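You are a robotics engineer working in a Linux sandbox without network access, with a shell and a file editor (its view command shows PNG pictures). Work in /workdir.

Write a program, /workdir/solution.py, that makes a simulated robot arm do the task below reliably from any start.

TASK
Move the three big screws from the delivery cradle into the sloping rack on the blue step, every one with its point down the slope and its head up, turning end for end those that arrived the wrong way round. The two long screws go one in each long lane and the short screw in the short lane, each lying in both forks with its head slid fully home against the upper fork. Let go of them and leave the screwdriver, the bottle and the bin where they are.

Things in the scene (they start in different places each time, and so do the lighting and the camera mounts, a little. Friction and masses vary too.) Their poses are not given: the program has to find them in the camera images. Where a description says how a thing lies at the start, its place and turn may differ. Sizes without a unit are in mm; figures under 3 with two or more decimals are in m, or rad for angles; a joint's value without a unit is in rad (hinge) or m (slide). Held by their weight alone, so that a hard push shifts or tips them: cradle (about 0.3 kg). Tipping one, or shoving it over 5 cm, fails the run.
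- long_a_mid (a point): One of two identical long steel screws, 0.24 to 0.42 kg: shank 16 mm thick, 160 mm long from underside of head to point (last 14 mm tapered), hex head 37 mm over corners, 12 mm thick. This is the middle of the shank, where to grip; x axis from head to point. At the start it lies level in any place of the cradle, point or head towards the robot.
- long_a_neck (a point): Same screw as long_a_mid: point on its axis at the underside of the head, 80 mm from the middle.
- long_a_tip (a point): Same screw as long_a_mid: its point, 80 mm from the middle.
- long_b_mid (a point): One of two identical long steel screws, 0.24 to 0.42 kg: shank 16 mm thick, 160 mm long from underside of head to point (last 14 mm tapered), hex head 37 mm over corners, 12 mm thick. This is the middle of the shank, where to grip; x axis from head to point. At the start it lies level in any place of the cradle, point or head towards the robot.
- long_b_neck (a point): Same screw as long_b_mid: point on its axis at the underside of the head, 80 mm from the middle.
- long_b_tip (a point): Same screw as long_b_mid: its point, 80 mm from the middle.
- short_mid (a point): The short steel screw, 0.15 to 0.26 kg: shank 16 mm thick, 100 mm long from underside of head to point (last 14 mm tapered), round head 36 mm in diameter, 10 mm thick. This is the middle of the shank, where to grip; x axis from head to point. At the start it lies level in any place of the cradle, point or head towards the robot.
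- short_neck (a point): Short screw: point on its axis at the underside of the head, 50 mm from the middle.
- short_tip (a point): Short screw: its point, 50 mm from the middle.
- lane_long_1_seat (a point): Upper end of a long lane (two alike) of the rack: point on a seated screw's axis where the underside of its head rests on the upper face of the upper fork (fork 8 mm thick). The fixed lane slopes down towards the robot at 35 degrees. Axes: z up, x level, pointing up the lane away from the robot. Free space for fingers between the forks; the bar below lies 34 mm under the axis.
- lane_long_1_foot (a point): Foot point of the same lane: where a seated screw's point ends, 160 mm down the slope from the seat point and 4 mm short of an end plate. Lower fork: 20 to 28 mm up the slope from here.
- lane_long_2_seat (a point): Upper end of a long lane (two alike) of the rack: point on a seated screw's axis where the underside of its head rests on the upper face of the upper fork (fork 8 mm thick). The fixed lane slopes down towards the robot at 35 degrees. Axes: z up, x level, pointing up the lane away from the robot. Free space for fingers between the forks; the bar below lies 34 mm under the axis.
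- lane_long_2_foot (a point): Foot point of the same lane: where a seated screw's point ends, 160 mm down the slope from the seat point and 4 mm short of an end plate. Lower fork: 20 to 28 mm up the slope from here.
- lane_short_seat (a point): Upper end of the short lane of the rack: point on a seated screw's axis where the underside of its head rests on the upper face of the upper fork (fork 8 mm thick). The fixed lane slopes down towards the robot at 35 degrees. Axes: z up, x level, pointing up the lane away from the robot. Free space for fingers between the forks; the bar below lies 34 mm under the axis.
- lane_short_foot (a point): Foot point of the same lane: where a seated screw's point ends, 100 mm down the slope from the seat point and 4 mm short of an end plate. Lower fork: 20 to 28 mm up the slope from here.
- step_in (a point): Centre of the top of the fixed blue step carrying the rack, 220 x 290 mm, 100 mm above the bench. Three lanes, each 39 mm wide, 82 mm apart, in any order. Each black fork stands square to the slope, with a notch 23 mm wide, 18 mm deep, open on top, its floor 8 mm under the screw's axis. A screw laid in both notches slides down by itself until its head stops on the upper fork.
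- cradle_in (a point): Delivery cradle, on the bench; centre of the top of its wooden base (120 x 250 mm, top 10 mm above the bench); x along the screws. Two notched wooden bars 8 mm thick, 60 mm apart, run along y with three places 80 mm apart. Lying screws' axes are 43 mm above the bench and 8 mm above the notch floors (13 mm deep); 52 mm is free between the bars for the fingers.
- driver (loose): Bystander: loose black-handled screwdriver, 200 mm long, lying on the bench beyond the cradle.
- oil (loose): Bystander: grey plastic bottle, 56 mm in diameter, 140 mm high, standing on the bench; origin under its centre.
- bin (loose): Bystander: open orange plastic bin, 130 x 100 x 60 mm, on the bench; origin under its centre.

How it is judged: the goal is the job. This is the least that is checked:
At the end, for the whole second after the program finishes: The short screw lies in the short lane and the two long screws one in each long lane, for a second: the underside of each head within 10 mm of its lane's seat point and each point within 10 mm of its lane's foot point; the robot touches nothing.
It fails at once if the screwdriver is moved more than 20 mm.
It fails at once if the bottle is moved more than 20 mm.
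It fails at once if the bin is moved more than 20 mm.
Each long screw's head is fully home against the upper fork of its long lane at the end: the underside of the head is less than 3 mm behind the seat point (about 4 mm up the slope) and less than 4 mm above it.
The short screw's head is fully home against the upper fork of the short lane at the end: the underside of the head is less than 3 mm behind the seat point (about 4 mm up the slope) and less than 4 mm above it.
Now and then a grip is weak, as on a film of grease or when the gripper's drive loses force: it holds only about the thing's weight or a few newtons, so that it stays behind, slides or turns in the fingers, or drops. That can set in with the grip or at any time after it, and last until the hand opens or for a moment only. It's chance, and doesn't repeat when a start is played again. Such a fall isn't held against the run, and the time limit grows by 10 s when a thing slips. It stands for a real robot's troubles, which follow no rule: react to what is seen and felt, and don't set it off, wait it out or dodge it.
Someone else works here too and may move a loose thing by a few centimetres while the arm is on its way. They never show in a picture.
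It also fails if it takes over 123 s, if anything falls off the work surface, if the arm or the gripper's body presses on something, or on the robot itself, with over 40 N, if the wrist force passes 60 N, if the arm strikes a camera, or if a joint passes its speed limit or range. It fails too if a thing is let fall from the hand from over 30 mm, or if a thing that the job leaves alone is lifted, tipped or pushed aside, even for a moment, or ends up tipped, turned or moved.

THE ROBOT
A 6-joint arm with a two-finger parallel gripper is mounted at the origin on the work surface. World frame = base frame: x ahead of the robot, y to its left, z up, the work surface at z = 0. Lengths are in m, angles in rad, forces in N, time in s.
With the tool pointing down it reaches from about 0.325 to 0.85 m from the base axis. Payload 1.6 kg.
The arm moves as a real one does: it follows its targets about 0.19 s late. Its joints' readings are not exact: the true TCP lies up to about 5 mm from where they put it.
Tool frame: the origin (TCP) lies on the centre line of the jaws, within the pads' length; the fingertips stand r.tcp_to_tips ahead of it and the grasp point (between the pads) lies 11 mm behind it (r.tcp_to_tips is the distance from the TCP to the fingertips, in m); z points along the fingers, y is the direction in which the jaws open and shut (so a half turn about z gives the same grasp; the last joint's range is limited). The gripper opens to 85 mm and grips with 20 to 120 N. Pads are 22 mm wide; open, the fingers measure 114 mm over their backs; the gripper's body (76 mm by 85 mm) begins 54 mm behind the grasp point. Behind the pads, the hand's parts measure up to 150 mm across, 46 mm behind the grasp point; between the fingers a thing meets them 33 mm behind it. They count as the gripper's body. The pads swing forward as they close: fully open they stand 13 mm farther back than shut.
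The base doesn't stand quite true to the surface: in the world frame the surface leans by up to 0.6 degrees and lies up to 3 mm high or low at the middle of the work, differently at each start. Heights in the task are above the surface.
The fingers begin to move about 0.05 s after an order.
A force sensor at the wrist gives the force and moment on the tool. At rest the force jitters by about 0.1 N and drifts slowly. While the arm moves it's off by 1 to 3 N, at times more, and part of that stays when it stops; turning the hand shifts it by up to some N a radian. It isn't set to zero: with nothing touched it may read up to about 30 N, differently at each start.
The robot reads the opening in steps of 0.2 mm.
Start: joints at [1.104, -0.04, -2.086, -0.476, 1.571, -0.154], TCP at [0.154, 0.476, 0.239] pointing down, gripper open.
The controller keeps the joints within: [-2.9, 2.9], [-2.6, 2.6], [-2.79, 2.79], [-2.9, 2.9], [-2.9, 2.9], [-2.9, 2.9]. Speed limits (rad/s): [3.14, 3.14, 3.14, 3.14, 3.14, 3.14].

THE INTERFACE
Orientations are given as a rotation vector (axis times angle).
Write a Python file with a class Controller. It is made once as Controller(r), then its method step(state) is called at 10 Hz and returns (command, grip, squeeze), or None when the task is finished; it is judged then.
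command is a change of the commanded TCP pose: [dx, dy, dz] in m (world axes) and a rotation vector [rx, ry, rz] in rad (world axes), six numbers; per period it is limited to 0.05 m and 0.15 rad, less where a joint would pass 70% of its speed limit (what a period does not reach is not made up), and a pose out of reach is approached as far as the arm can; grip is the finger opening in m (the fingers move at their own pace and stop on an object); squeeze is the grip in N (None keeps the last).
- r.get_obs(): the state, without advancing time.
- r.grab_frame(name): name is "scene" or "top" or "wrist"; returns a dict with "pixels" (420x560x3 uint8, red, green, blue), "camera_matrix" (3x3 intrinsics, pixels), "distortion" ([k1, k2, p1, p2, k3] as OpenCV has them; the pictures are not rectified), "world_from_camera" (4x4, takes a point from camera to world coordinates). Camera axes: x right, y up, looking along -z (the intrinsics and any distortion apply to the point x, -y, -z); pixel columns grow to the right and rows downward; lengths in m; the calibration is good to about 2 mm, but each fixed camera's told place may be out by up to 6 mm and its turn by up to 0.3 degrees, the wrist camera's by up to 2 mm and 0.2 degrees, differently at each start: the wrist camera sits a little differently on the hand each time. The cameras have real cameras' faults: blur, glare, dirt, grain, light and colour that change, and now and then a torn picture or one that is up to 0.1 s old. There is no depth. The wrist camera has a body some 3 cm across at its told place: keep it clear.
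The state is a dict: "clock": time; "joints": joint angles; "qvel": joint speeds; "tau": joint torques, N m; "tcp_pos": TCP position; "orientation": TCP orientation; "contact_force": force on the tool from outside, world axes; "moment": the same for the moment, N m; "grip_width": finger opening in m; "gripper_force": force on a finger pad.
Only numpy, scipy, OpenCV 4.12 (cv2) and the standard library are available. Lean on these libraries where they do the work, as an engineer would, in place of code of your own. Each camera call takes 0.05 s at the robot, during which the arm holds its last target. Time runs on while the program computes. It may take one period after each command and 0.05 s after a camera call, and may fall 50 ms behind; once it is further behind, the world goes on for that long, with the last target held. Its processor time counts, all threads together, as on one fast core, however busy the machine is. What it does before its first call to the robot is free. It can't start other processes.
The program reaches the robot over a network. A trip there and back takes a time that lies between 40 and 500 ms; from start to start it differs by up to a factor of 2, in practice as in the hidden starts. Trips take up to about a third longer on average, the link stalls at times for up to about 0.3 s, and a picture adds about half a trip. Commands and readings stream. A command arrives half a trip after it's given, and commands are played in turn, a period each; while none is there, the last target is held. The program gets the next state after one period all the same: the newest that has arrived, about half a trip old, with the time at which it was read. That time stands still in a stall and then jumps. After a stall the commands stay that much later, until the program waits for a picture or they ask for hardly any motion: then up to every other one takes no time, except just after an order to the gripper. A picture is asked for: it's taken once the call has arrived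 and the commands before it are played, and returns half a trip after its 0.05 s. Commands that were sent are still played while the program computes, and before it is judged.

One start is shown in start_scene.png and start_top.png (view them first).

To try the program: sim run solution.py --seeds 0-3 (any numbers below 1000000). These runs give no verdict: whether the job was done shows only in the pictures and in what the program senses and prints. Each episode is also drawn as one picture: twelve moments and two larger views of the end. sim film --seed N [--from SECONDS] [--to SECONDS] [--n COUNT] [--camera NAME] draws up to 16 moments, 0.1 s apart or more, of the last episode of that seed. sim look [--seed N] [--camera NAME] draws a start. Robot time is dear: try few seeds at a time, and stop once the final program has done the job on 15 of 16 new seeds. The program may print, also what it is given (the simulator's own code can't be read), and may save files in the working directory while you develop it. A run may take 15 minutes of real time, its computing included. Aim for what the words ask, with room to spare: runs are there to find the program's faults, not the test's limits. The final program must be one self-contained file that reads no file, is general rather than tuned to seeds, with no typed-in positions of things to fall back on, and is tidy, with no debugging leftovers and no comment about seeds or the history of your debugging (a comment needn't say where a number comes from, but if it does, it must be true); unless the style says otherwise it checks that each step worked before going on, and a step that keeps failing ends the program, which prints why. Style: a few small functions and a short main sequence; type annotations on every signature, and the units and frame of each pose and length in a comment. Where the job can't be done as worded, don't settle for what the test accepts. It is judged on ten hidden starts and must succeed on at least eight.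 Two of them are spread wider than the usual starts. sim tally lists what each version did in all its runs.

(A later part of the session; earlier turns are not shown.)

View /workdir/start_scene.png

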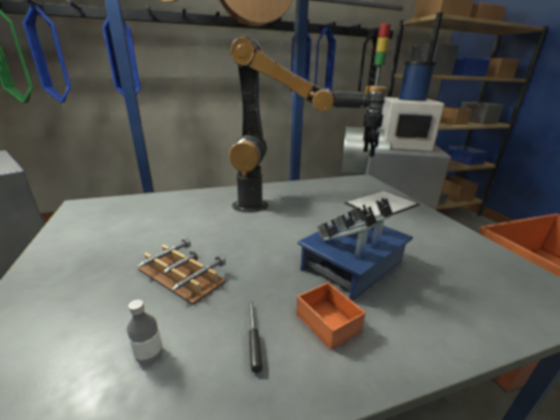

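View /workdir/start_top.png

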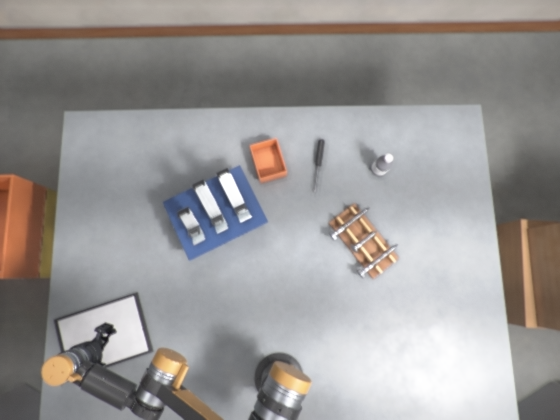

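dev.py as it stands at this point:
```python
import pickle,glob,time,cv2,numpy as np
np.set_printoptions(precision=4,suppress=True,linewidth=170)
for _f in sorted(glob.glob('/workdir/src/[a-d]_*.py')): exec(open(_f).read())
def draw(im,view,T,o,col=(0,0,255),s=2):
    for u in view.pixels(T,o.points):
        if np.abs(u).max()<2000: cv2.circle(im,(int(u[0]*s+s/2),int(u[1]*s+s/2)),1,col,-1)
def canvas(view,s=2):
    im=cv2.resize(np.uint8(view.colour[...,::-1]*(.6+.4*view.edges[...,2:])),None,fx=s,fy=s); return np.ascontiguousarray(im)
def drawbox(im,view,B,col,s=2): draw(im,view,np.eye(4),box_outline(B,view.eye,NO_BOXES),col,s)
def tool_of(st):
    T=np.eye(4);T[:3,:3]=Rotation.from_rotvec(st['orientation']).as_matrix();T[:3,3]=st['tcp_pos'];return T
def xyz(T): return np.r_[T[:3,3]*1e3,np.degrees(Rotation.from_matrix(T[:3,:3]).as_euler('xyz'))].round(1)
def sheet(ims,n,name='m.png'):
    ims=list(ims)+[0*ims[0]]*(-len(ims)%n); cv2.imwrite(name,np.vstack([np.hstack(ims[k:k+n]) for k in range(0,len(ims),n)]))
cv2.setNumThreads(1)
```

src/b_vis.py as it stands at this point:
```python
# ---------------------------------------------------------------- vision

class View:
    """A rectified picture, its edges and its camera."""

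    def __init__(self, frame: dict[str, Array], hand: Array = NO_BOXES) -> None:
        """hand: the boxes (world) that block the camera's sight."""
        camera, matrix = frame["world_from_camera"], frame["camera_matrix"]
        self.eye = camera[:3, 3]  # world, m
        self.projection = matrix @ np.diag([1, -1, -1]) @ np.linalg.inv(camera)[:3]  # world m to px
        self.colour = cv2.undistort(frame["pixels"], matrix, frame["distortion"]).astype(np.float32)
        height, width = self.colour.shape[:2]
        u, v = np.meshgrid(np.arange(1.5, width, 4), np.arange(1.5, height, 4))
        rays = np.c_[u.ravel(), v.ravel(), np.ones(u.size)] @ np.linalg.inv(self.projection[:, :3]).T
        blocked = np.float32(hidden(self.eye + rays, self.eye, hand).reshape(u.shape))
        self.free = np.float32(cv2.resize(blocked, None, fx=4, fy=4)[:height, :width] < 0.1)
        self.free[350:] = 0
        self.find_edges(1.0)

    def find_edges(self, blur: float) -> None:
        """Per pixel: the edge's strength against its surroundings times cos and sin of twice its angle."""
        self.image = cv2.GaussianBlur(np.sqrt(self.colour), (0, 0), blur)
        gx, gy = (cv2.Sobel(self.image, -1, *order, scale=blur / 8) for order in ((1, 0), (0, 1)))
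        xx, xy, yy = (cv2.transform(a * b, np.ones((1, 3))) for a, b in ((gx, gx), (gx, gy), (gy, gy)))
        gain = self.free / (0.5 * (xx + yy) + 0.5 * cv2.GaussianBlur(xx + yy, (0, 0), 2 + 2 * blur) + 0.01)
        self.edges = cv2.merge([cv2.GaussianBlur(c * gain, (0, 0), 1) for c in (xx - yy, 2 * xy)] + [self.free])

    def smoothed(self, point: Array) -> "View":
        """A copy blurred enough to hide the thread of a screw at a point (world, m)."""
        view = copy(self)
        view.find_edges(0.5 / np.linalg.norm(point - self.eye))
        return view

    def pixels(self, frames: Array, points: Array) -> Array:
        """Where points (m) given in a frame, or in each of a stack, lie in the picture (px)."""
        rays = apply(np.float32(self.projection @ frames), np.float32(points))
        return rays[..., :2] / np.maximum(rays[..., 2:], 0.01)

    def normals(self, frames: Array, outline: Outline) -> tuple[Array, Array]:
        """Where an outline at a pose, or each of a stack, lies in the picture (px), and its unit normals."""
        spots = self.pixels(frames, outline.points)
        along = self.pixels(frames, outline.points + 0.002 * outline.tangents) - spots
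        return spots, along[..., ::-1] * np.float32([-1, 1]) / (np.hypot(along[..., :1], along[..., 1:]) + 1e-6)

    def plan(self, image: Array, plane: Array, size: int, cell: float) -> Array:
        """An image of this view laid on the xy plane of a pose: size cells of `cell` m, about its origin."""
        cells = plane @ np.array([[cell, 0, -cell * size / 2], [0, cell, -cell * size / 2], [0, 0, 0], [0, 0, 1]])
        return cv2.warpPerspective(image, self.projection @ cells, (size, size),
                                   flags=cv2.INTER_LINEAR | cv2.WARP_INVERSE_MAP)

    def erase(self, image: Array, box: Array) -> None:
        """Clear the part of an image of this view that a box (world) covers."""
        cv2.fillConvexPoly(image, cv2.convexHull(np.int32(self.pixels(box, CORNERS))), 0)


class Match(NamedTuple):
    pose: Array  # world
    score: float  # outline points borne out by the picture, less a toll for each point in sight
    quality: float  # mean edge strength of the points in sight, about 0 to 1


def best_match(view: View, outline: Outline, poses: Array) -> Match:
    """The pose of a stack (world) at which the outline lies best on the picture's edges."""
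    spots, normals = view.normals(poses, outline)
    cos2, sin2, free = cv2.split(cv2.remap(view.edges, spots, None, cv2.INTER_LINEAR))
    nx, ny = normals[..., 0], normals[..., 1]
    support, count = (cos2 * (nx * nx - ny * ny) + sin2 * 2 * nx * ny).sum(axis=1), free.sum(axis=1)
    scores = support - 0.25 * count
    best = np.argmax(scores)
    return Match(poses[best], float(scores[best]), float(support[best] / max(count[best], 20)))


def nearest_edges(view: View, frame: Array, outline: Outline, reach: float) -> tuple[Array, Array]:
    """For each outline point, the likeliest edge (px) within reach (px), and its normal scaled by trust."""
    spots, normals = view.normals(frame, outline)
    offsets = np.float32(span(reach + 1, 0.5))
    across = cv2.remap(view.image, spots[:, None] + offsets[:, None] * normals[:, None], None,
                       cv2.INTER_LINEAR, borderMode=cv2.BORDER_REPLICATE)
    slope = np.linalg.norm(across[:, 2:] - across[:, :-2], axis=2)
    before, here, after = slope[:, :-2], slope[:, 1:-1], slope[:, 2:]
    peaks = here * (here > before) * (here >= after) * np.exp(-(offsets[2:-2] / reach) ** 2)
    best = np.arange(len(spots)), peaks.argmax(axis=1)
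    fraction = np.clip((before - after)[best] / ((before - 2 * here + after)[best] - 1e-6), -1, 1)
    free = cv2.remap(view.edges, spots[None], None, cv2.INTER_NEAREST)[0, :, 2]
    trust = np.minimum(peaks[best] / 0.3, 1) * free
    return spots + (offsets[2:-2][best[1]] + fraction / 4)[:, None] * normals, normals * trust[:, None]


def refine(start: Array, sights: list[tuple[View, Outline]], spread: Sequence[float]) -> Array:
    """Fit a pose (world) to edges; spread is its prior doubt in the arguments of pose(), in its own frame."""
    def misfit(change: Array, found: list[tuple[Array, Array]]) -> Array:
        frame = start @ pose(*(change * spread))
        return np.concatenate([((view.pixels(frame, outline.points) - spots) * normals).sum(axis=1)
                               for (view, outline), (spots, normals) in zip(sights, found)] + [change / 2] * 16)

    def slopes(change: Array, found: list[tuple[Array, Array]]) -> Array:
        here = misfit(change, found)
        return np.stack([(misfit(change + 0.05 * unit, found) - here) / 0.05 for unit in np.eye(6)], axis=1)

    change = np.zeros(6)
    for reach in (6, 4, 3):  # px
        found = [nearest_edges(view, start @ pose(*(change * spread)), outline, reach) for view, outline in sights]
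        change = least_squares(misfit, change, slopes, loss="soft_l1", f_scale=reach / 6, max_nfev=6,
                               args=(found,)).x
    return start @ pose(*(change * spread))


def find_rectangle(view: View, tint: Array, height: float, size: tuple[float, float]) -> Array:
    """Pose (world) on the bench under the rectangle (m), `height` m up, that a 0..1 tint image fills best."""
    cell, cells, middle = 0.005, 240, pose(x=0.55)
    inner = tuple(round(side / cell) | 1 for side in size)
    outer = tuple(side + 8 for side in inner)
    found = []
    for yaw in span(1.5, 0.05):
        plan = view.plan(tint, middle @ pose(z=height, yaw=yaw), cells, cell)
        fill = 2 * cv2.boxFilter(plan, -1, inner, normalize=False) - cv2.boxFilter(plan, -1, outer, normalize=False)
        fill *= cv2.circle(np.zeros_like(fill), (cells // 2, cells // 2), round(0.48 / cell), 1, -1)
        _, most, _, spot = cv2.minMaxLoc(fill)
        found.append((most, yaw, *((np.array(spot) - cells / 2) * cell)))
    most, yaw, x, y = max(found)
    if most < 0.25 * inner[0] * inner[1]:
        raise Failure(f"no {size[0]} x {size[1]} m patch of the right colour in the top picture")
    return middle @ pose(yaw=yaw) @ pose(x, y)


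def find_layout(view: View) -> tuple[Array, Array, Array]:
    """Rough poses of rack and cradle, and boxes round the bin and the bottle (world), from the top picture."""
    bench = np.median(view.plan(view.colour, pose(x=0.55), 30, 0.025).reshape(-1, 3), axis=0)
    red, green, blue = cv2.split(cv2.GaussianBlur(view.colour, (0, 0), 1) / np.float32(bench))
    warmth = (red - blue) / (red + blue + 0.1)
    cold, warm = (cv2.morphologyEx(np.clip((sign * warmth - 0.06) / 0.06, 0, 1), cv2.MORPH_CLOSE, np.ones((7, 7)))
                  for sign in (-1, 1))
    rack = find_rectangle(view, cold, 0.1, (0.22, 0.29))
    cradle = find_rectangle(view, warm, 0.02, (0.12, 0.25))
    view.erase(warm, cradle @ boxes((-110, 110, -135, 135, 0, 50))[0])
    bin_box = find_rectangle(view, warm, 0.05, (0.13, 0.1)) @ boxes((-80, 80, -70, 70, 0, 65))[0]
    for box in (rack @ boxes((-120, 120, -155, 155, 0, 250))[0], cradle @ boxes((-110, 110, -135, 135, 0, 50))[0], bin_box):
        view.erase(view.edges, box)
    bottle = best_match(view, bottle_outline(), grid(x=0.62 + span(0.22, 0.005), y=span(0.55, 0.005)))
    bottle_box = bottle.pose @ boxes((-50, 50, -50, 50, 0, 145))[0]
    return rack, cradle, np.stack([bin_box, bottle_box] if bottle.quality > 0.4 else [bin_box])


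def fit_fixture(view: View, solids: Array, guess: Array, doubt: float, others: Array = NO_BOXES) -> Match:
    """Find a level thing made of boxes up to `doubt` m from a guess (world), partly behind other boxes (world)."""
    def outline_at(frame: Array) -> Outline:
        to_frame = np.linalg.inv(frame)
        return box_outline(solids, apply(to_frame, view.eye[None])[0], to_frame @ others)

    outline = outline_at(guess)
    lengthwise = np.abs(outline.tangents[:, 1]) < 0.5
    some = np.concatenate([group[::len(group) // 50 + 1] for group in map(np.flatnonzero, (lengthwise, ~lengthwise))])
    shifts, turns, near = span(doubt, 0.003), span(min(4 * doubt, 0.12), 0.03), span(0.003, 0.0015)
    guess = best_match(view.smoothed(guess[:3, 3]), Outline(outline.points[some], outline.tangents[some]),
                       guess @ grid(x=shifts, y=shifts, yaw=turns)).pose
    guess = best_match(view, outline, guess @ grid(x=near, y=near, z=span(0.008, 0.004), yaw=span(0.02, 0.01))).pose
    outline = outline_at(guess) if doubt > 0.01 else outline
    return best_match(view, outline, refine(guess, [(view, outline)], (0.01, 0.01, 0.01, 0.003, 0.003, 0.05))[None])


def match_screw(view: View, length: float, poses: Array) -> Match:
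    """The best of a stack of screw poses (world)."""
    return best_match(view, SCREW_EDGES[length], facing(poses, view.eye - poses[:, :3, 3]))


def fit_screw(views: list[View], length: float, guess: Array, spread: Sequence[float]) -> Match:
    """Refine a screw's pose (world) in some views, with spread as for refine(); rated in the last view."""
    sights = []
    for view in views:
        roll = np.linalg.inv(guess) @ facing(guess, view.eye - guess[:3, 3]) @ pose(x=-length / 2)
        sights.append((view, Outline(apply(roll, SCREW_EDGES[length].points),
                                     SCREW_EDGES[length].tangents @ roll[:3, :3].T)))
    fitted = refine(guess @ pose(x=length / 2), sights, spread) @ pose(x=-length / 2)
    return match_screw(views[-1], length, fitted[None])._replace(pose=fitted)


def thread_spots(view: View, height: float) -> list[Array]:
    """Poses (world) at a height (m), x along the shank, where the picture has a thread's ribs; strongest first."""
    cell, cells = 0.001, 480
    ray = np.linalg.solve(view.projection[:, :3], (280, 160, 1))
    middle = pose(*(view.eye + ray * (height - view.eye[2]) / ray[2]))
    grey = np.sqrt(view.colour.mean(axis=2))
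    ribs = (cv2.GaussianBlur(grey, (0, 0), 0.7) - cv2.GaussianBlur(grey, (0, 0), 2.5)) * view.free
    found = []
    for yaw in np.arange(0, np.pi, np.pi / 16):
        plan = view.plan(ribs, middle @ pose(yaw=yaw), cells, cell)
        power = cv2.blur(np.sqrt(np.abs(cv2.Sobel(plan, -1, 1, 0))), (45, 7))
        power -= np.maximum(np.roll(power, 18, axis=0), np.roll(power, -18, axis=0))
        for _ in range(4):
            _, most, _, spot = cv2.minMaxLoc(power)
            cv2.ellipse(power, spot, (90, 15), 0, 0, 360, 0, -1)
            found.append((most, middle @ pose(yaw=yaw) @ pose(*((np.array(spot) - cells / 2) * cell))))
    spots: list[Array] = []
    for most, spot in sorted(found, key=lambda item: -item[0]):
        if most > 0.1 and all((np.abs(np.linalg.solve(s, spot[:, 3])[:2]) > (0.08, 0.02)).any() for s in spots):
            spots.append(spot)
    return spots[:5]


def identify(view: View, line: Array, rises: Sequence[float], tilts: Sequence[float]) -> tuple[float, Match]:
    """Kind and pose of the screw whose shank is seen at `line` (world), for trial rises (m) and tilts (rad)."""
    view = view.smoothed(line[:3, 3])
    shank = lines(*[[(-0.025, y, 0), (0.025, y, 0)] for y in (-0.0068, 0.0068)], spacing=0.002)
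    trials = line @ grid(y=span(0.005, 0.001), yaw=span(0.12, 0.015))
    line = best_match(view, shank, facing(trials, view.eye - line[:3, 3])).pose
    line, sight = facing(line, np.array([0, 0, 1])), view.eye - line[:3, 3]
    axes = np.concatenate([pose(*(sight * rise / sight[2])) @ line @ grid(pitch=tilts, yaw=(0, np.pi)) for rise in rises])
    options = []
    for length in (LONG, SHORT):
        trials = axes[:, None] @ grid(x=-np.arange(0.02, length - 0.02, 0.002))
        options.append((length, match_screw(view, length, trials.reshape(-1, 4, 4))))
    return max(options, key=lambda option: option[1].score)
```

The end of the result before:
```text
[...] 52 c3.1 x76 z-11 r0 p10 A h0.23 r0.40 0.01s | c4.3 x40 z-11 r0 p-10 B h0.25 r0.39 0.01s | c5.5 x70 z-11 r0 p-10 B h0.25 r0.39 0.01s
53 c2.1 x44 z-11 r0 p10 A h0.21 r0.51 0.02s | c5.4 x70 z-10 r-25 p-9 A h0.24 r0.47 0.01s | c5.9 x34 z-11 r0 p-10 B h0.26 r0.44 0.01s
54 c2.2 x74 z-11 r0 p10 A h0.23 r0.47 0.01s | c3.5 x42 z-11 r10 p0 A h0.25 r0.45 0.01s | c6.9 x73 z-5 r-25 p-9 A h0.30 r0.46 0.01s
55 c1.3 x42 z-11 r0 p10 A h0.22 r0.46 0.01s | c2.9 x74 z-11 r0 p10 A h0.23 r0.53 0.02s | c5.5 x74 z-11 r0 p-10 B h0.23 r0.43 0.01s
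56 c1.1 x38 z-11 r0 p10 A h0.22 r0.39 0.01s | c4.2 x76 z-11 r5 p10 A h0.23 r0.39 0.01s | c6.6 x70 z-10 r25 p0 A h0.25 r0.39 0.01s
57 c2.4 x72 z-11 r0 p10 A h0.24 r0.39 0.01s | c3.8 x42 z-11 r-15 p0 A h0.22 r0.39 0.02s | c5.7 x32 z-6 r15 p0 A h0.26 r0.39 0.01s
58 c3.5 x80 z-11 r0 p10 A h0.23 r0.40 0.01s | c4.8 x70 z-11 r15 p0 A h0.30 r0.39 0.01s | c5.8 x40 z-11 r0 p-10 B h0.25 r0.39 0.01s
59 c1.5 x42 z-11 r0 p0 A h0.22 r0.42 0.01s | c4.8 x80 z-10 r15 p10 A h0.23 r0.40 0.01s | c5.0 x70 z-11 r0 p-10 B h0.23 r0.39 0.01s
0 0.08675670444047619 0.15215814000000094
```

```bash
cd /workdir; cat > go.sh <<'E'
cd /workdir; cat src/[a-d]_*.py src/z_dbg.py $2 > trial.py; sim run trial.py --seeds $1
E
bash go.sh 1-3
```

```text
seed 1: ran (9.04 s, 0.83 s of it while the program computed)
  peaks (forces smoothed over 0.04 s; joint_speed as a share of its limit): {'wrist_N': 1.35, 'joint_speed': 0.29}
  printed:
    Gave up: cannot find all the screws.
    cpu 0.9 /workdir/d/r22529_7849.pkl
seed 2: ran (58.84 s, 2.93 s of it while the program computed)
  peaks (forces smoothed over 0.04 s; joint_speed as a share of its limit): {'wrist_N': 5.82, 'joint_speed': 0.42}
  printed:
    10.6 pick 0.1 [ 515.7 -154.1   36.9    0.2  -12.9] tool in screw [  43.9    0.1  -10.8 -180.    10.  -176. ] q [-2.139  2.867]
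    14.8 held 0.1 exp [ 41.3   0.  -18.3 -10. ] near [ 39.3   1.  -17.9 -10. ] 14 0.49 far [  5.6   0.  -25.1 -61.6] 26 0.60 fit [ 39.2   0.6 -17.9 -10. ] 14 0.49
    18.7 held 0.1 exp [ 39.2   0.6 -17.9 -10. ] near [ 39.2   2.6 -17.9 -10. ] 15 0.51 far [ 38.8   0.6 -21.8  -4.3] 15 0.53 fit [ 39.3   3.1 -18.  -10. ] 14 0.50
    18.7 place 2 [628.6 123.8  -6.4   0.1  -0.1 -11.6] q [-1.933  0.426]
    23.0 home [-0.6 -2.9  0.  -0.6  0.   1.1] 34 0.6
    27.1 pick 0.16 [ 464.6 -225.    37.2    0.2  -12.8] tool in screw [  33.9    0.   -10.8 -180.    10.  -180. ] q [-2.243  2.768]
    31.4 held 0.16 exp [ 31.5   0.  -16.6 -10. ] near [ 30.5  -1.  -16.4 -10. ] 9 0.39 far [-25.    0.    9.1 -50.1] 21 0.49 fit [ 30.   -0.7 -16.3 -10. ] 10 0.40
    35.4 held 0.16 exp [ 30.   -0.7 -16.3 -10. ] near [ 30.   -0.7 -16.3 -10. ] 23 0.61 far [ 29.5  -0.7 -17.1  -4.3] 24 0.66 fit [ 30.2  -1.2 -16.4 -10. ] 27 0.66
    35.4 place 1 [630.1 125.2  -6.7   0.3  -0.1 -11.4] q [-1.878  0.266]
    39.8 home [-1.1  0.7 -0.1  0.5 -0.   0.3] 51 0.65
    44.1 pick 0.16 [500.5 -67.8  37.3   0.3 -12.6] tool in screw [  69.9    2.    -5.6  160.     0.  -176. ] q [-2.041  2.876]
    48.3 held 0.16 exp [69.8  0.  -4.3  1.4] near [69.8  1.  -4.3  1.4] 24 0.51 far [71.   0.   0.6 -4.4] 32 0.54 fit [69.8  1.1 -4.3  1.4] 23 0.51
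    52.8 held 0.16 exp [69.8  1.1 -4.3  1.4] near [68.8  2.1 -4.4  1.4] 18 0.45 far [81.7  1.1 64.2 41.5] 42 0.65 fit [69.2  2.3 -4.3  1.4] 18 0.45
    52.8 place 0 [631.2 126.2  -6.1   0.5   0.1 -11.6] q [-2.14   0.153]
    57.3 home [ 0.1 -1.3 -0.2  0.7 -0.  -0.2] 64 0.69
    Done: all three screws are home.
    cpu 3.0 /workdir/d/r22591_7851.pkl
seed 3: ran (53.95 s, 2.8 s of it while the program computed)
  peaks (forces smoothed over 0.04 s; joint_speed as a share of its limit): {'wrist_N': 5.58, 'joint_speed': 0.53}
  printed:
    9.7 pick 0.16 [ 447.6 -270.7   36.1   -0.   -23.1] tool in screw [ 73.9  -0.  -10.8 180.   10.  180. ] q [-2.094  2.876]
    13.5 held 0.16 exp [ 70.9   0.  -23.5 -10. ] near [ 70.9  -1.  -23.5 -10. ] 41 0.78 far [  3.8  -0.  -21.7 -61.6] 58 0.79 fit [ 70.9  -0.8 -23.6 -10. ] 41 0.78
    17.8 held 0.16 exp [ 70.9  -0.8 -23.6 -10. ] near [ 70.9  -0.8 -23.6 -10. ] 33 0.68 far [ 70.9  -0.8 -23.6 -10. ] 33 0.68 fit [ 70.5  -1.2 -23.6 -10. ] 34 0.69
    17.8 place 0 [467.1 141.2  -7.6   0.3  -0.4  18.8] q [-2.469 -0.386]
    21.9 home [-0.3 -0.9 -0.   0.5 -0.   0.5] 36 0.5
    26.2 pick 0.16 [ 476.6 -195.4   35.4   -0.1  -23. ] tool in screw [  75.6    3.8  -10.2  159.7    9.4 -179.5] q [-2.096  2.863]
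    30.1 held 0.16 exp [ 73.    0.  -22.1  -8.6] near [ 73.    1.  -22.1  -8.6] 30 0.65 far [ 12.2   0.  -43.1 -60.2] 46 0.68 fit [ 72.8   0.7 -22.1  -8.6] 31 0.66
    34.4 held 0.16 exp [ 72.8   0.7 -22.1  -8.6] near [ 72.8   0.7 -22.1  -8.6] 24 0.56 far [  7.    0.7 -28.6 -54.5] 33 0.61 fit [ 72.7   0.9 -22.1  -8.6] 23 0.55
    34.4 place 1 [466.  140.2  -8.4   0.4  -0.4  18.9] q [-2.521 -0.214]
    38.6 home [-0.3 -1.2  0.2  0.4 -0.   0.1] 38 0.51
    40.9 pick 0.1 [ 535.2 -133.7   35.3   -0.   -23.3] tool in screw [ 45.8  -0.  -10.3 180.  -20.    0. ] q [-2.148  0.022]
    44.9 held 0.1 exp [-39.5   0.  -25.4 -20. ] near [-34.8  -1.  -23.7 -20. ] 16 0.60 far [-11.9  -0.  -17.2 -48.6] 28 0.72 fit [-35.8  -0.8 -24.  -20. ] 15 0.57
    48.3 held 0.1 exp [-35.8  -0.8 -24.  -20. ] near [-36.7  -0.8 -24.4 -20. ] 20 0.70 far [ 10.3  -0.8  -2.3 -65.8] 26 0.56 fit [-36.8  -0.7 -24.4 -20. ] 20 0.70
    48.3 place 2 [467.  136.5  -8.    0.3  -0.4  18.4] q [-2.473  2.857]
    52.4 home [-0.9  1.6  0.   1.  -0.  -1. ] 24 0.5
    Done: all three screws are home.
    cpu 3.0 /workdir/d/r22579_7850.pkl
seed 1 drawn, picture: /workdir/pics/film_7_1.png
seed 2 drawn, picture: /workdir/pics/film_7_2.png
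seed 3 drawn, picture: /workdir/pics/film_7_3.png
3 run
```

View /workdir/pics/film_7_2.png

```bash
cd /workdir; cat >> dev.py <<'E'
def load(n):
    D=pickle.load(open(glob.glob(f'/workdir/d/r{n}*')[0],'rb'));D['mount']=np.linalg.solve(tool_of(D['fr'][0]['st']),D['fr'][0]['world_from_camera']);return D
def getview(D,i):
    f=D['fr'][i]
    if f['name']!='wrist': return View(f),None
    T=f['world_from_camera']@np.linalg.inv(D['mount']);return View(f,T@finger_boxes(f.get('opening',.085))),T
def drawscrew(im,v,T,L,col=(0,255,0),s=1): draw(im,v,facing(T,v.eye-T[:3,3]),SCREW_EDGES[L],col,s)
E
cat > show.py <<'E'
from dev import *
import sys
ims=[]
for n in sys.argv[1:]:
  n,*rg=n.split(':');D=load(n)
  for i in range(int(rg[0]) if rg else 2,min(len(D['fr']),int(rg[1]) if len(rg)>1 else 99)):
    v,T=getview(D,i);im=np.ascontiguousarray(D['fr'][i]['pixels'][...,::-1])
    for t,tag,j,k in D['ev']:
        if j!=i: continue
        if tag=='held': drawscrew(im,v,k['fit'][0],k['held']['length'])
        if tag=='home': drawscrew(im,v,k['fit'][0],k['length'])
        if tag=='pick': drawscrew(im,v,k['screw']['pose'],k['screw']['length'])
    cv2.putText(im,f"{i} {D['fr'][i]['st']['clock']:.1f}",(5,20),0,.6,(0,255,255),2);ims.append(im)
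sheet(ims,4)
E
python3 show.py 22529 22591
```

View /workdir/m.png

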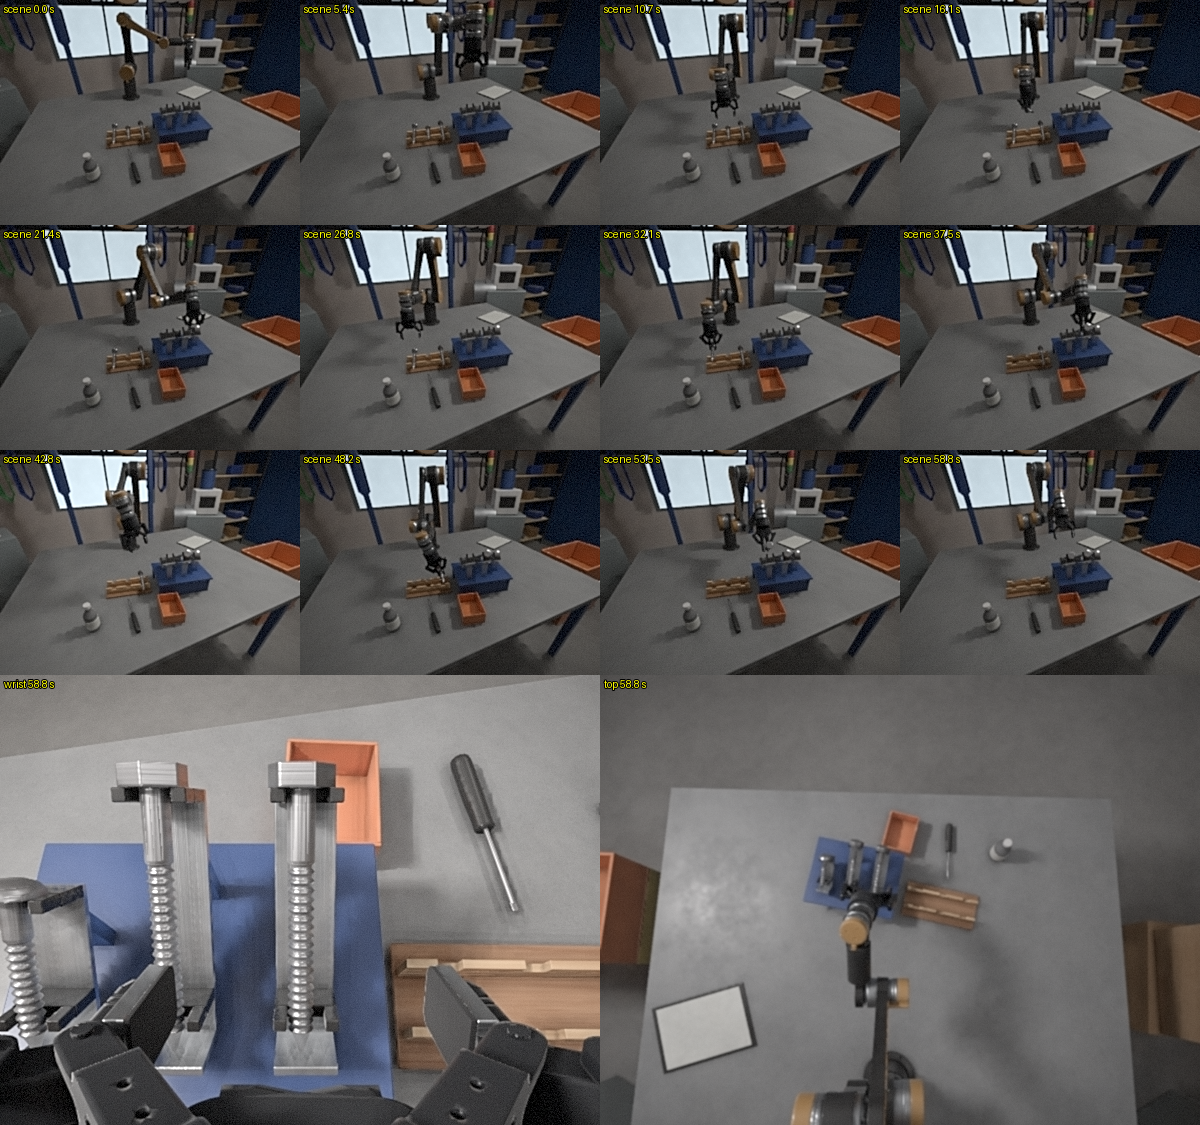

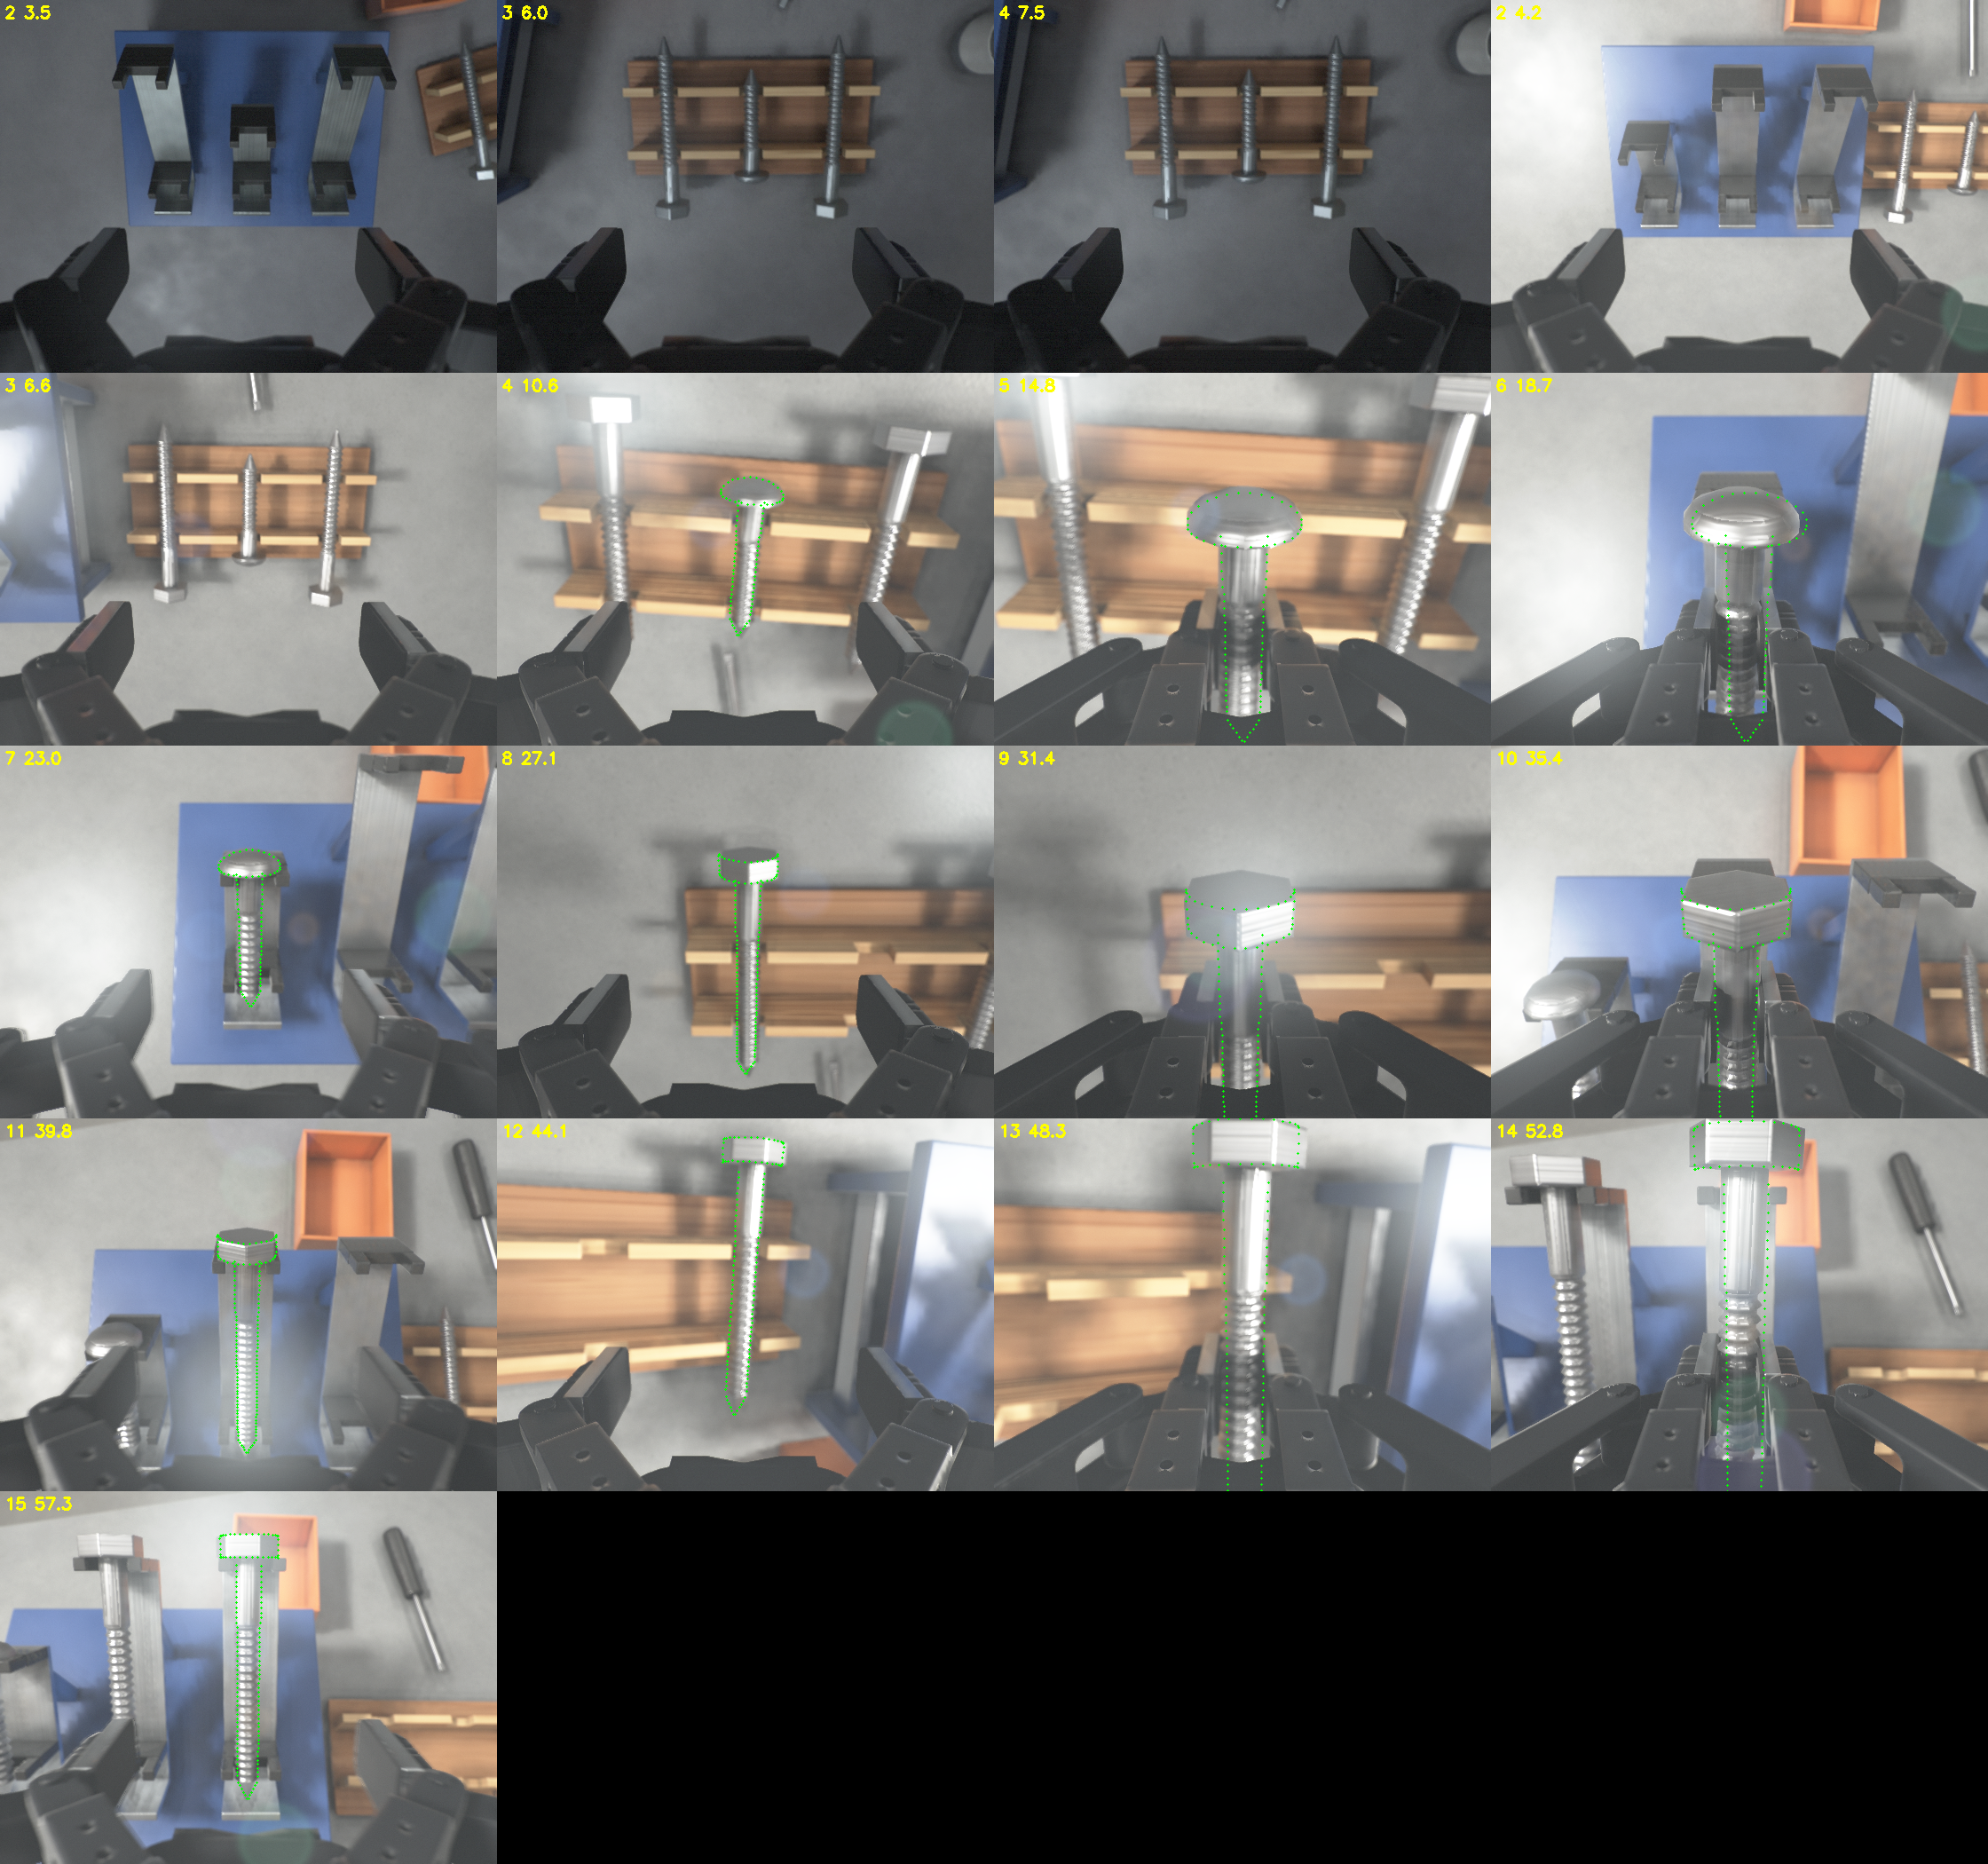

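```bash
cd /workdir; python3 - <<'E'
s=open('src/b_vis.py').read()
s=s.replace("        self.image = cv2.GaussianBlur(np.sqrt(self.colour), (0, 0), blur)\n","        self.image = cv2.GaussianBlur(self.shades, (0, 0), blur)\n")
s=s.replace("        height, width = self.colour.shape[:2]\n","        self.shades = cv2.transform(np.sqrt(self.colour * np.float32(128 / self.colour[:250].mean())), np.eye(3) * CH - (CH - 1) / 3)\n        height, width = self.colour.shape[:2]\n")
s=s.replace("2 + 2 * blur) + 0.01)","2 + 2 * blur) + E0 + E1 * np.median((xx + yy)[:250:5, ::5]))")
s=s.replace("class View:","CH,E0,E1=1,.01,0\nclass View:")
open('src/b_vis.py','w').write(s)
E
cat > t5.py <<'E'
from dev import *
import dev
dev.DBG=lambda *a,**k:None
sets=[]
for n,truth in (('22529',(LONG,SHORT,LONG)),('22591',(LONG,SHORT,LONG)),('22579',(LONG,LONG,SHORT))):
    D=load(n);sets.append((D['fr'][1],[D['fr'][3]],truth))
for p,truth in zip(sorted(glob.glob('d/p*.pkl')),((LONG,LONG,SHORT),(LONG,SHORT,LONG),(LONG,SHORT,LONG))):
    fr,log=pickle.load(open(p,'rb'));sets.append((fr[0],fr[9:11]+fr[12:13],truth))
for par in [(1,.01,0),(1,.003,1),(2,.003,1),(3,.003,1),(2,.003,.3),(2,.01,2),(3,.01,.5)]:
    dev.CH,dev.E0,dev.E1=par;good=[];bad=[];wrong=0;Y=[]
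    for top,F,truth in sets:
        rack,cr,o=find_layout(View(top))
        for f in F:
            v=View(f,tool_of(f['st'])@finger_boxes(.085));m=fit_fixture(v,cradle_boxes(),cr,.045);Y.append(m.quality)
            for y,Lt in zip((-.08,0,.08),truth):
                L,s=identify(v,m.pose@pose(0,y,.043),[0],[0]);good.append(s.quality);x=(np.linalg.inv(m.pose)@s.pose)[0,3]
                wrong+=L!=Lt or abs(x+L/2)>.006
            for y in (-.04,.04,.121,-.121): bad.append(identify(v,m.pose@pose(0,y,.043),[0],[0])[1].quality)
    print(par,wrong,np.percentile(good,[0,10,50]),np.percentile(bad,[50,90,100]),np.min(Y))
D=load('22591');S=D['st']
for st,T,o,sq,h,p in S[95:235:2]: print(round(st['clock'],1),xyz(T)[:3],o,sq,h,round(st['grip_width'],4),round(st['gripper_force'],1),st['contact_force'].round(1),st['moment'].round(3))
E
export OMP_NUM_THREADS=1 OPENBLAS_NUM_THREADS=1; python3 t5.py
```

```text
(1, 0.01, 0) 3 [0.2284 0.4243 0.6111] [0.2908 0.3977 0.701 ] 0.48831021785736084
(1, 0.003, 1) 3 [0.2451 0.4306 0.6019] [0.2922 0.3993 0.7036] 0.5019597411155701
(2, 0.003, 1) 3 [0.2825 0.5875 0.6817] [0.3269 0.4016 0.7105] 0.5206488370895386
(3, 0.003, 1) 3 [0.3042 0.6389 0.7565] [0.3345 0.4075 0.7746] 0.5271188616752625
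(2, 0.003, 0.3) 3 [0.2946 0.5931 0.6871] [0.3391 0.4112 0.7172] 0.5237346291542053
(2, 0.01, 2) 3 [0.2534 0.5757 0.6702] [0.3109 0.3859 0.6878] 0.5041369795799255
(3, 0.01, 0.5) 3 [0.2927 0.6399 0.7583] [0.3316 0.4113 0.7673] 0.5202791690826416
13.1 [ 558.5 -163.8   35.9] 0.0 80.0 True 0.0138 77.3 [-0.4 -0.5 -4.4] [0.052 0.068 0.023]
13.3 [ 558.5 -163.8   55.9] 0.0 80.0 True 0.0138 77.4 [-0.1 -0.5 -3.8] [0.061 0.009 0.027]
13.5 [ 558.5 -163.8   72.6] 0.0 80.0 True 0.0138 77.5 [ 0.1 -0.6 -2.9] [ 0.072 -0.043  0.033]
13.7 [ 558.4 -163.8   75.9] 0.0 80.0 True 0.0138 77.3 [-0.6 -1.5 -9. ] [-0.055  0.167  0.001]
13.9 [ 558.4 -163.8   75.9] 0.0 80.0 True 0.0138 77.3 [-0.1 -1.  -8.3] [-0.058  0.174  0.01 ]
14.1 [ 553.9 -162.4   77.2] 0.0 80.0 True 0.0138 77.3 [-0.1 -1.5 -8.1] [-0.061  0.161  0.005]
15.1 [ 531.  -156.8   87.4] 0.0 80.0 True 0.0138 77.3 [-0.6 -1.3 -8.2] [-0.069  0.166  0.003]
15.3 [ 488.8 -145.3  102.8] 0.0 80.0 True 0.0138 77.3 [-0.5 -1.2 -8.2] [-0.063  0.16   0.012]
15.4 [ 447.2 -128.3  115.4] 0.0 80.0 True 0.0138 77.3 [-0.1 -1.5 -8.1] [-0.061  0.126 -0.001]
15.7 [ 432.  -102.8  125.1] 0.0 80.0 True 0.0138 77.3 [ 0.3 -0.9 -7.9] [-0.067  0.116  0.012]
15.9 [442.6 -68.4 135.4] 0.0 80.0 True 0.0138 77.3 [ 0.3 -1.3 -7.7] [-0.061  0.138  0.016]
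16.1 [457.8 -28.4 147.1] 0.0 80.0 True 0.0138 77.3 [-1.4 -1.4 -7.9] [-0.066  0.182  0.01 ]
16.2 [469.   14.4 159.6] 0.0 80.0 True 0.0138 77.3 [-1.6 -1.5 -8.4] [-0.025  0.188  0.01 ]
16.4 [475.7  59.7 173. ] 0.0 80.0 True 0.0138 77.3 [-0.6 -1.6 -8.1] [0.01  0.112 0.012]
16.7 [477.5 106.9 187.3] 0.0 80.0 True 0.0138 77.3 [-1.5 -2.  -8.5] [0.008 0.128 0.013]
16.8 [490.9 147.6 200.5] 0.0 80.0 True 0.0138 77.3 [-0.9 -2.1 -8.4] [0.062 0.128 0.027]
17.0 [528.5 178.5 209. ] 0.0 80.0 True 0.0138 77.3 [ 0.8 -2.3 -8.6] [0.109 0.145 0.041]
17.3 [580.5 198.  208.4] 0.0 80.0 True 0.0138 77.3 [-0.6 -1.6 -7.7] [0.126 0.203 0.02 ]
17.5 [609.3 208.3 205.3] 0.0 80.0 True 0.0138 77.3 [-1.5 -1.8 -9.1] [0.176 0.272 0.024]
17.7 [614.9 210.4 204.4] 0.0 80.0 True 0.0138 77.3 [-2.  -1.9 -8.6] [0.204 0.326 0.01 ]
17.9 [614.9 210.4 204.4] 0.0 80.0 True 0.0138 77.3 [-0.9 -0.8 -7.2] [0.2   0.287 0.034]
18.0 [615.1 210.  203.5] 0.0 80.0 True 0.0138 77.3 [-0.3 -1.2 -7.7] [0.202 0.286 0.026]
19.0 [621.3 210.7 194.6] 0.0 80.0 True 0.0138 77.3 [-0.5 -1.6 -8.3] [0.196 0.357 0.008]
19.2 [624.9 211.  189.2] 0.0 80.0 True 0.0138 77.3 [-0.6 -1.7 -8.1] [0.195 0.359 0.004]
19.4 [626.7 210.7 186.6] 0.0 25.0 True 0.0138 77.3 [-0.7 -1.7 -8.2] [0.187 0.365 0.005]
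19.6 [630.2 210.  181.5] 0.0 25.0 True 0.0138 77.3 [-0.7 -2.2 -8.4] [0.191 0.36  0.006]
19.8 [633.7 209.2 176.4] 0.0 25.0 True 0.0138 77.3 [-0.5 -1.6 -8.4] [0.191 0.367 0.011]
20.0 [637.3 208.5 171.3] 0.0 25.0 True 0.0138 77.3 [-0.8 -1.9 -8.2] [0.196 0.364 0.016]
20.2 [639.  208.2 168.7] 0.0 25.0 True 0.0138 77.3 [-0.3 -1.4 -8.4] [0.191 0.362 0.004]
20.4 [639.  208.2 168.7] 0.0 25.0 True 0.0138 77.3 [-0.7 -1.8 -7.9] [0.192 0.37  0.011]
20.6 [639.  208.2 168.7] 0.034 25.0 False 0.0138 77.3 [-1.2 -3.  -8.3] [-0.048  0.439 -0.043]
20.8 [639.  208.2 168.7] 0.034 25.0 False 0.0138 77.1 [-1.7 -5.1 -7.9] [-0.403  0.517 -0.123]
21.0 [639.  208.2 168.7] 0.034 25.0 False 0.0138 76.9 [-2.1 -7.1 -7.3] [-0.791  0.634 -0.218]
21.2 [636.8 208.7 173.8] 0.034 25.0 False 0.0338 0.0 [-0.7 -1.8 -6.3] [0.163 0.237 0.01 ]
21.4 [625.4 211.  199. ] 0.034 25.0 False 0.034 0.0 [-0.6 -2.1 -6.7] [0.16  0.237 0.008]
21.6 [611.5 213.8 229.2] 0.034 25.0 False 0.034 0.0 [-0.6 -1.9 -6.7] [0.166 0.235 0.017]
21.8 [599.9 216.1 254.3] 0.034 25.0 False 0.034 0.0 [ 0.1 -2.5 -7.4] [0.164 0.237 0.006]
22.0 [597.5 216.5 259.3] 0.085 25.0 False 0.034 0.0 [-0.  -2.1 -6.5] [0.162 0.239 0.015]
22.1 [597.5 216.5 259.3] 0.085 25.0 False 0.034 0.0 [-0.5 -2.1 -6.2] [0.158 0.238 0.003]
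22.4 [599.8 212.4 257.5] 0.085 25.0 False 0.034 0.0 [-0.8 -1.9 -6. ] [0.166 0.223 0.018]
23.4 [602.8 190.3 254.9] 0.085 25.0 False 0.0851 0.0 [-0.5 -1.9 -6.5] [0.161 0.229 0.01 ]
23.6 [606.2 150.9 250.2] 0.085 25.0 False 0.0851 0.0 [-0.5 -1.9 -6.6] [0.16  0.24  0.004]
23.8 [606.7 107.7 245.1] 0.085 25.0 False 0.0851 0.0 [-0.6 -1.  -6.4] [0.187 0.235 0.021]
24.1 [604.1  65.5 240. ] 0.085 25.0 False 0.0851 0.0 [-0.6 -1.6 -6.8] [0.185 0.212 0.025]
24.2 [598.5  24.5 235.1] 0.085 25.0 False 0.0851 0.0 [-0.1 -2.3 -5.9] [0.184 0.19  0.028]
24.5 [590.1 -15.1 230.1] 0.085 25.0 False 0.0851 0.0 [-0.6 -2.3 -6.1] [0.14  0.139 0.016]
24.6 [579.  -53.2 225.3] 0.085 25.0 False 0.0851 0.0 [-0.4 -1.7 -7.4] [0.119 0.11  0.031]
24.8 [565.5 -89.6 220.5] 0.085 25.0 False 0.0851 0.0 [-0.7 -0.6 -6.9] [0.095 0.09  0.024]
25.0 [ 549.8 -124.2  215.8] 0.085 25.0 False 0.0851 0.0 [-1.  -0.8 -7.2] [0.066 0.072 0.03 ]
25.2 [ 532.  -156.8  211.2] 0.085 25.0 False 0.0851 0.0 [-0.5 -1.4 -7. ] [0.038 0.076 0.032]
25.4 [ 512.4 -187.3  206.7] 0.085 25.0 False 0.0851 0.0 [-0.8 -1.7 -7.8] [0.013 0.061 0.028]
25.6 [ 494.1 -213.6  195.2] 0.085 25.0 False 0.0851 0.0 [-0.9 -1.1 -6.1] [0.001 0.066 0.026]
25.9 [ 484.1 -228.4  162.3] 0.085 25.0 False 0.0851 0.0 [-0.5 -1.6 -6.6] [-0.036  0.077  0.026]
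26.0 [ 480.3 -230.4  132.1] 0.085 25.0 False 0.0851 0.0 [-0.7 -1.4 -6.4] [-0.049  0.091  0.019]
26.2 [ 479.5 -229.8  124.4] 0.085 25.0 False 0.0851 0.0 [-1.3 -1.7 -6.4] [-0.053  0.131 -0.006]
26.4 [ 479.5 -229.8  124.4] 0.085 25.0 False 0.0851 0.0 [-0.6 -1.8 -7.2] [-0.088  0.14  -0.001]
26.6 [ 479.8 -230.4  122.6] 0.034 80.0 False 0.0851 0.0 [ 0.2 -1.1 -6.8] [-0.076  0.135 -0.005]
27.6 [ 483.9 -230.7  102.3] 0.034 80.0 False 0.0851 0.0 [-0.4 -1.7 -6.6] [-0.057  0.139  0.002]
27.8 [ 488.7 -230.9   77.9] 0.034 80.0 False 0.0835 0.0 [-0.4 -1.3 -6.5] [-0.057  0.145  0.001]
28.0 [ 490.9 -231.    65.7] 0.034 80.0 False 0.0524 0.0 [-0.2 -1.3 -6.2] [-0.072  0.138  0.002]
28.1 [ 492.1 -231.2   59.1] 0.034 80.0 False 0.034 0.0 [-0.7 -1.5 -6.3] [-0.057  0.132 -0.003]
28.4 [ 494.3 -231.8   46. ] 0.034 80.0 False 0.034 0.0 [-0.3 -1.6 -6.4] [-0.064  0.128  0.005]
28.5 [ 496.5 -232.3   32.9] 0.034 80.0 False 0.034 0.0 [-0.1 -1.1 -6.7] [-0.059  0.138 -0.012]
28.8 [ 497.6 -232.5   26.3] 0.034 80.0 False 0.034 0.0 [-0.4 -1.2 -6.2] [-0.062  0.148  0.008]
29.0 [ 497.6 -232.5   26.3] 0.034 80.0 False 0.034 0.0 [-0.6 -1.5 -6.4] [-0.049  0.133  0.005]
29.2 [ 497.6 -232.5   26.3] 0.0 80.0 False 0.034 0.0 [-0.4 -1.2 -6.6] [-0.056  0.142  0.003]
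29.4 [ 497.6 -232.5   26.3] 0.0 80.0 False 0.034 0.0 [-0.4 -1.3 -6.6] [-0.058  0.13   0.004]
29.5 [ 497.6 -232.5   26.3] 0.0 80.0 False 0.0232 0.0 [-0.4 -1.4 -6.6] [-0.049  0.136  0.008]
29.7 [ 497.6 -232.5   29.6] 0.0 80.0 True 0.0138 77.8 [-0.4 -1.2 -5.4] [-0.023  0.075  0.019]
29.9 [ 497.7 -232.5   46.3] 0.0 80.0 True 0.0138 77.9 [-0.  -0.7 -4.6] [ 0.072 -0.022  0.051]
```

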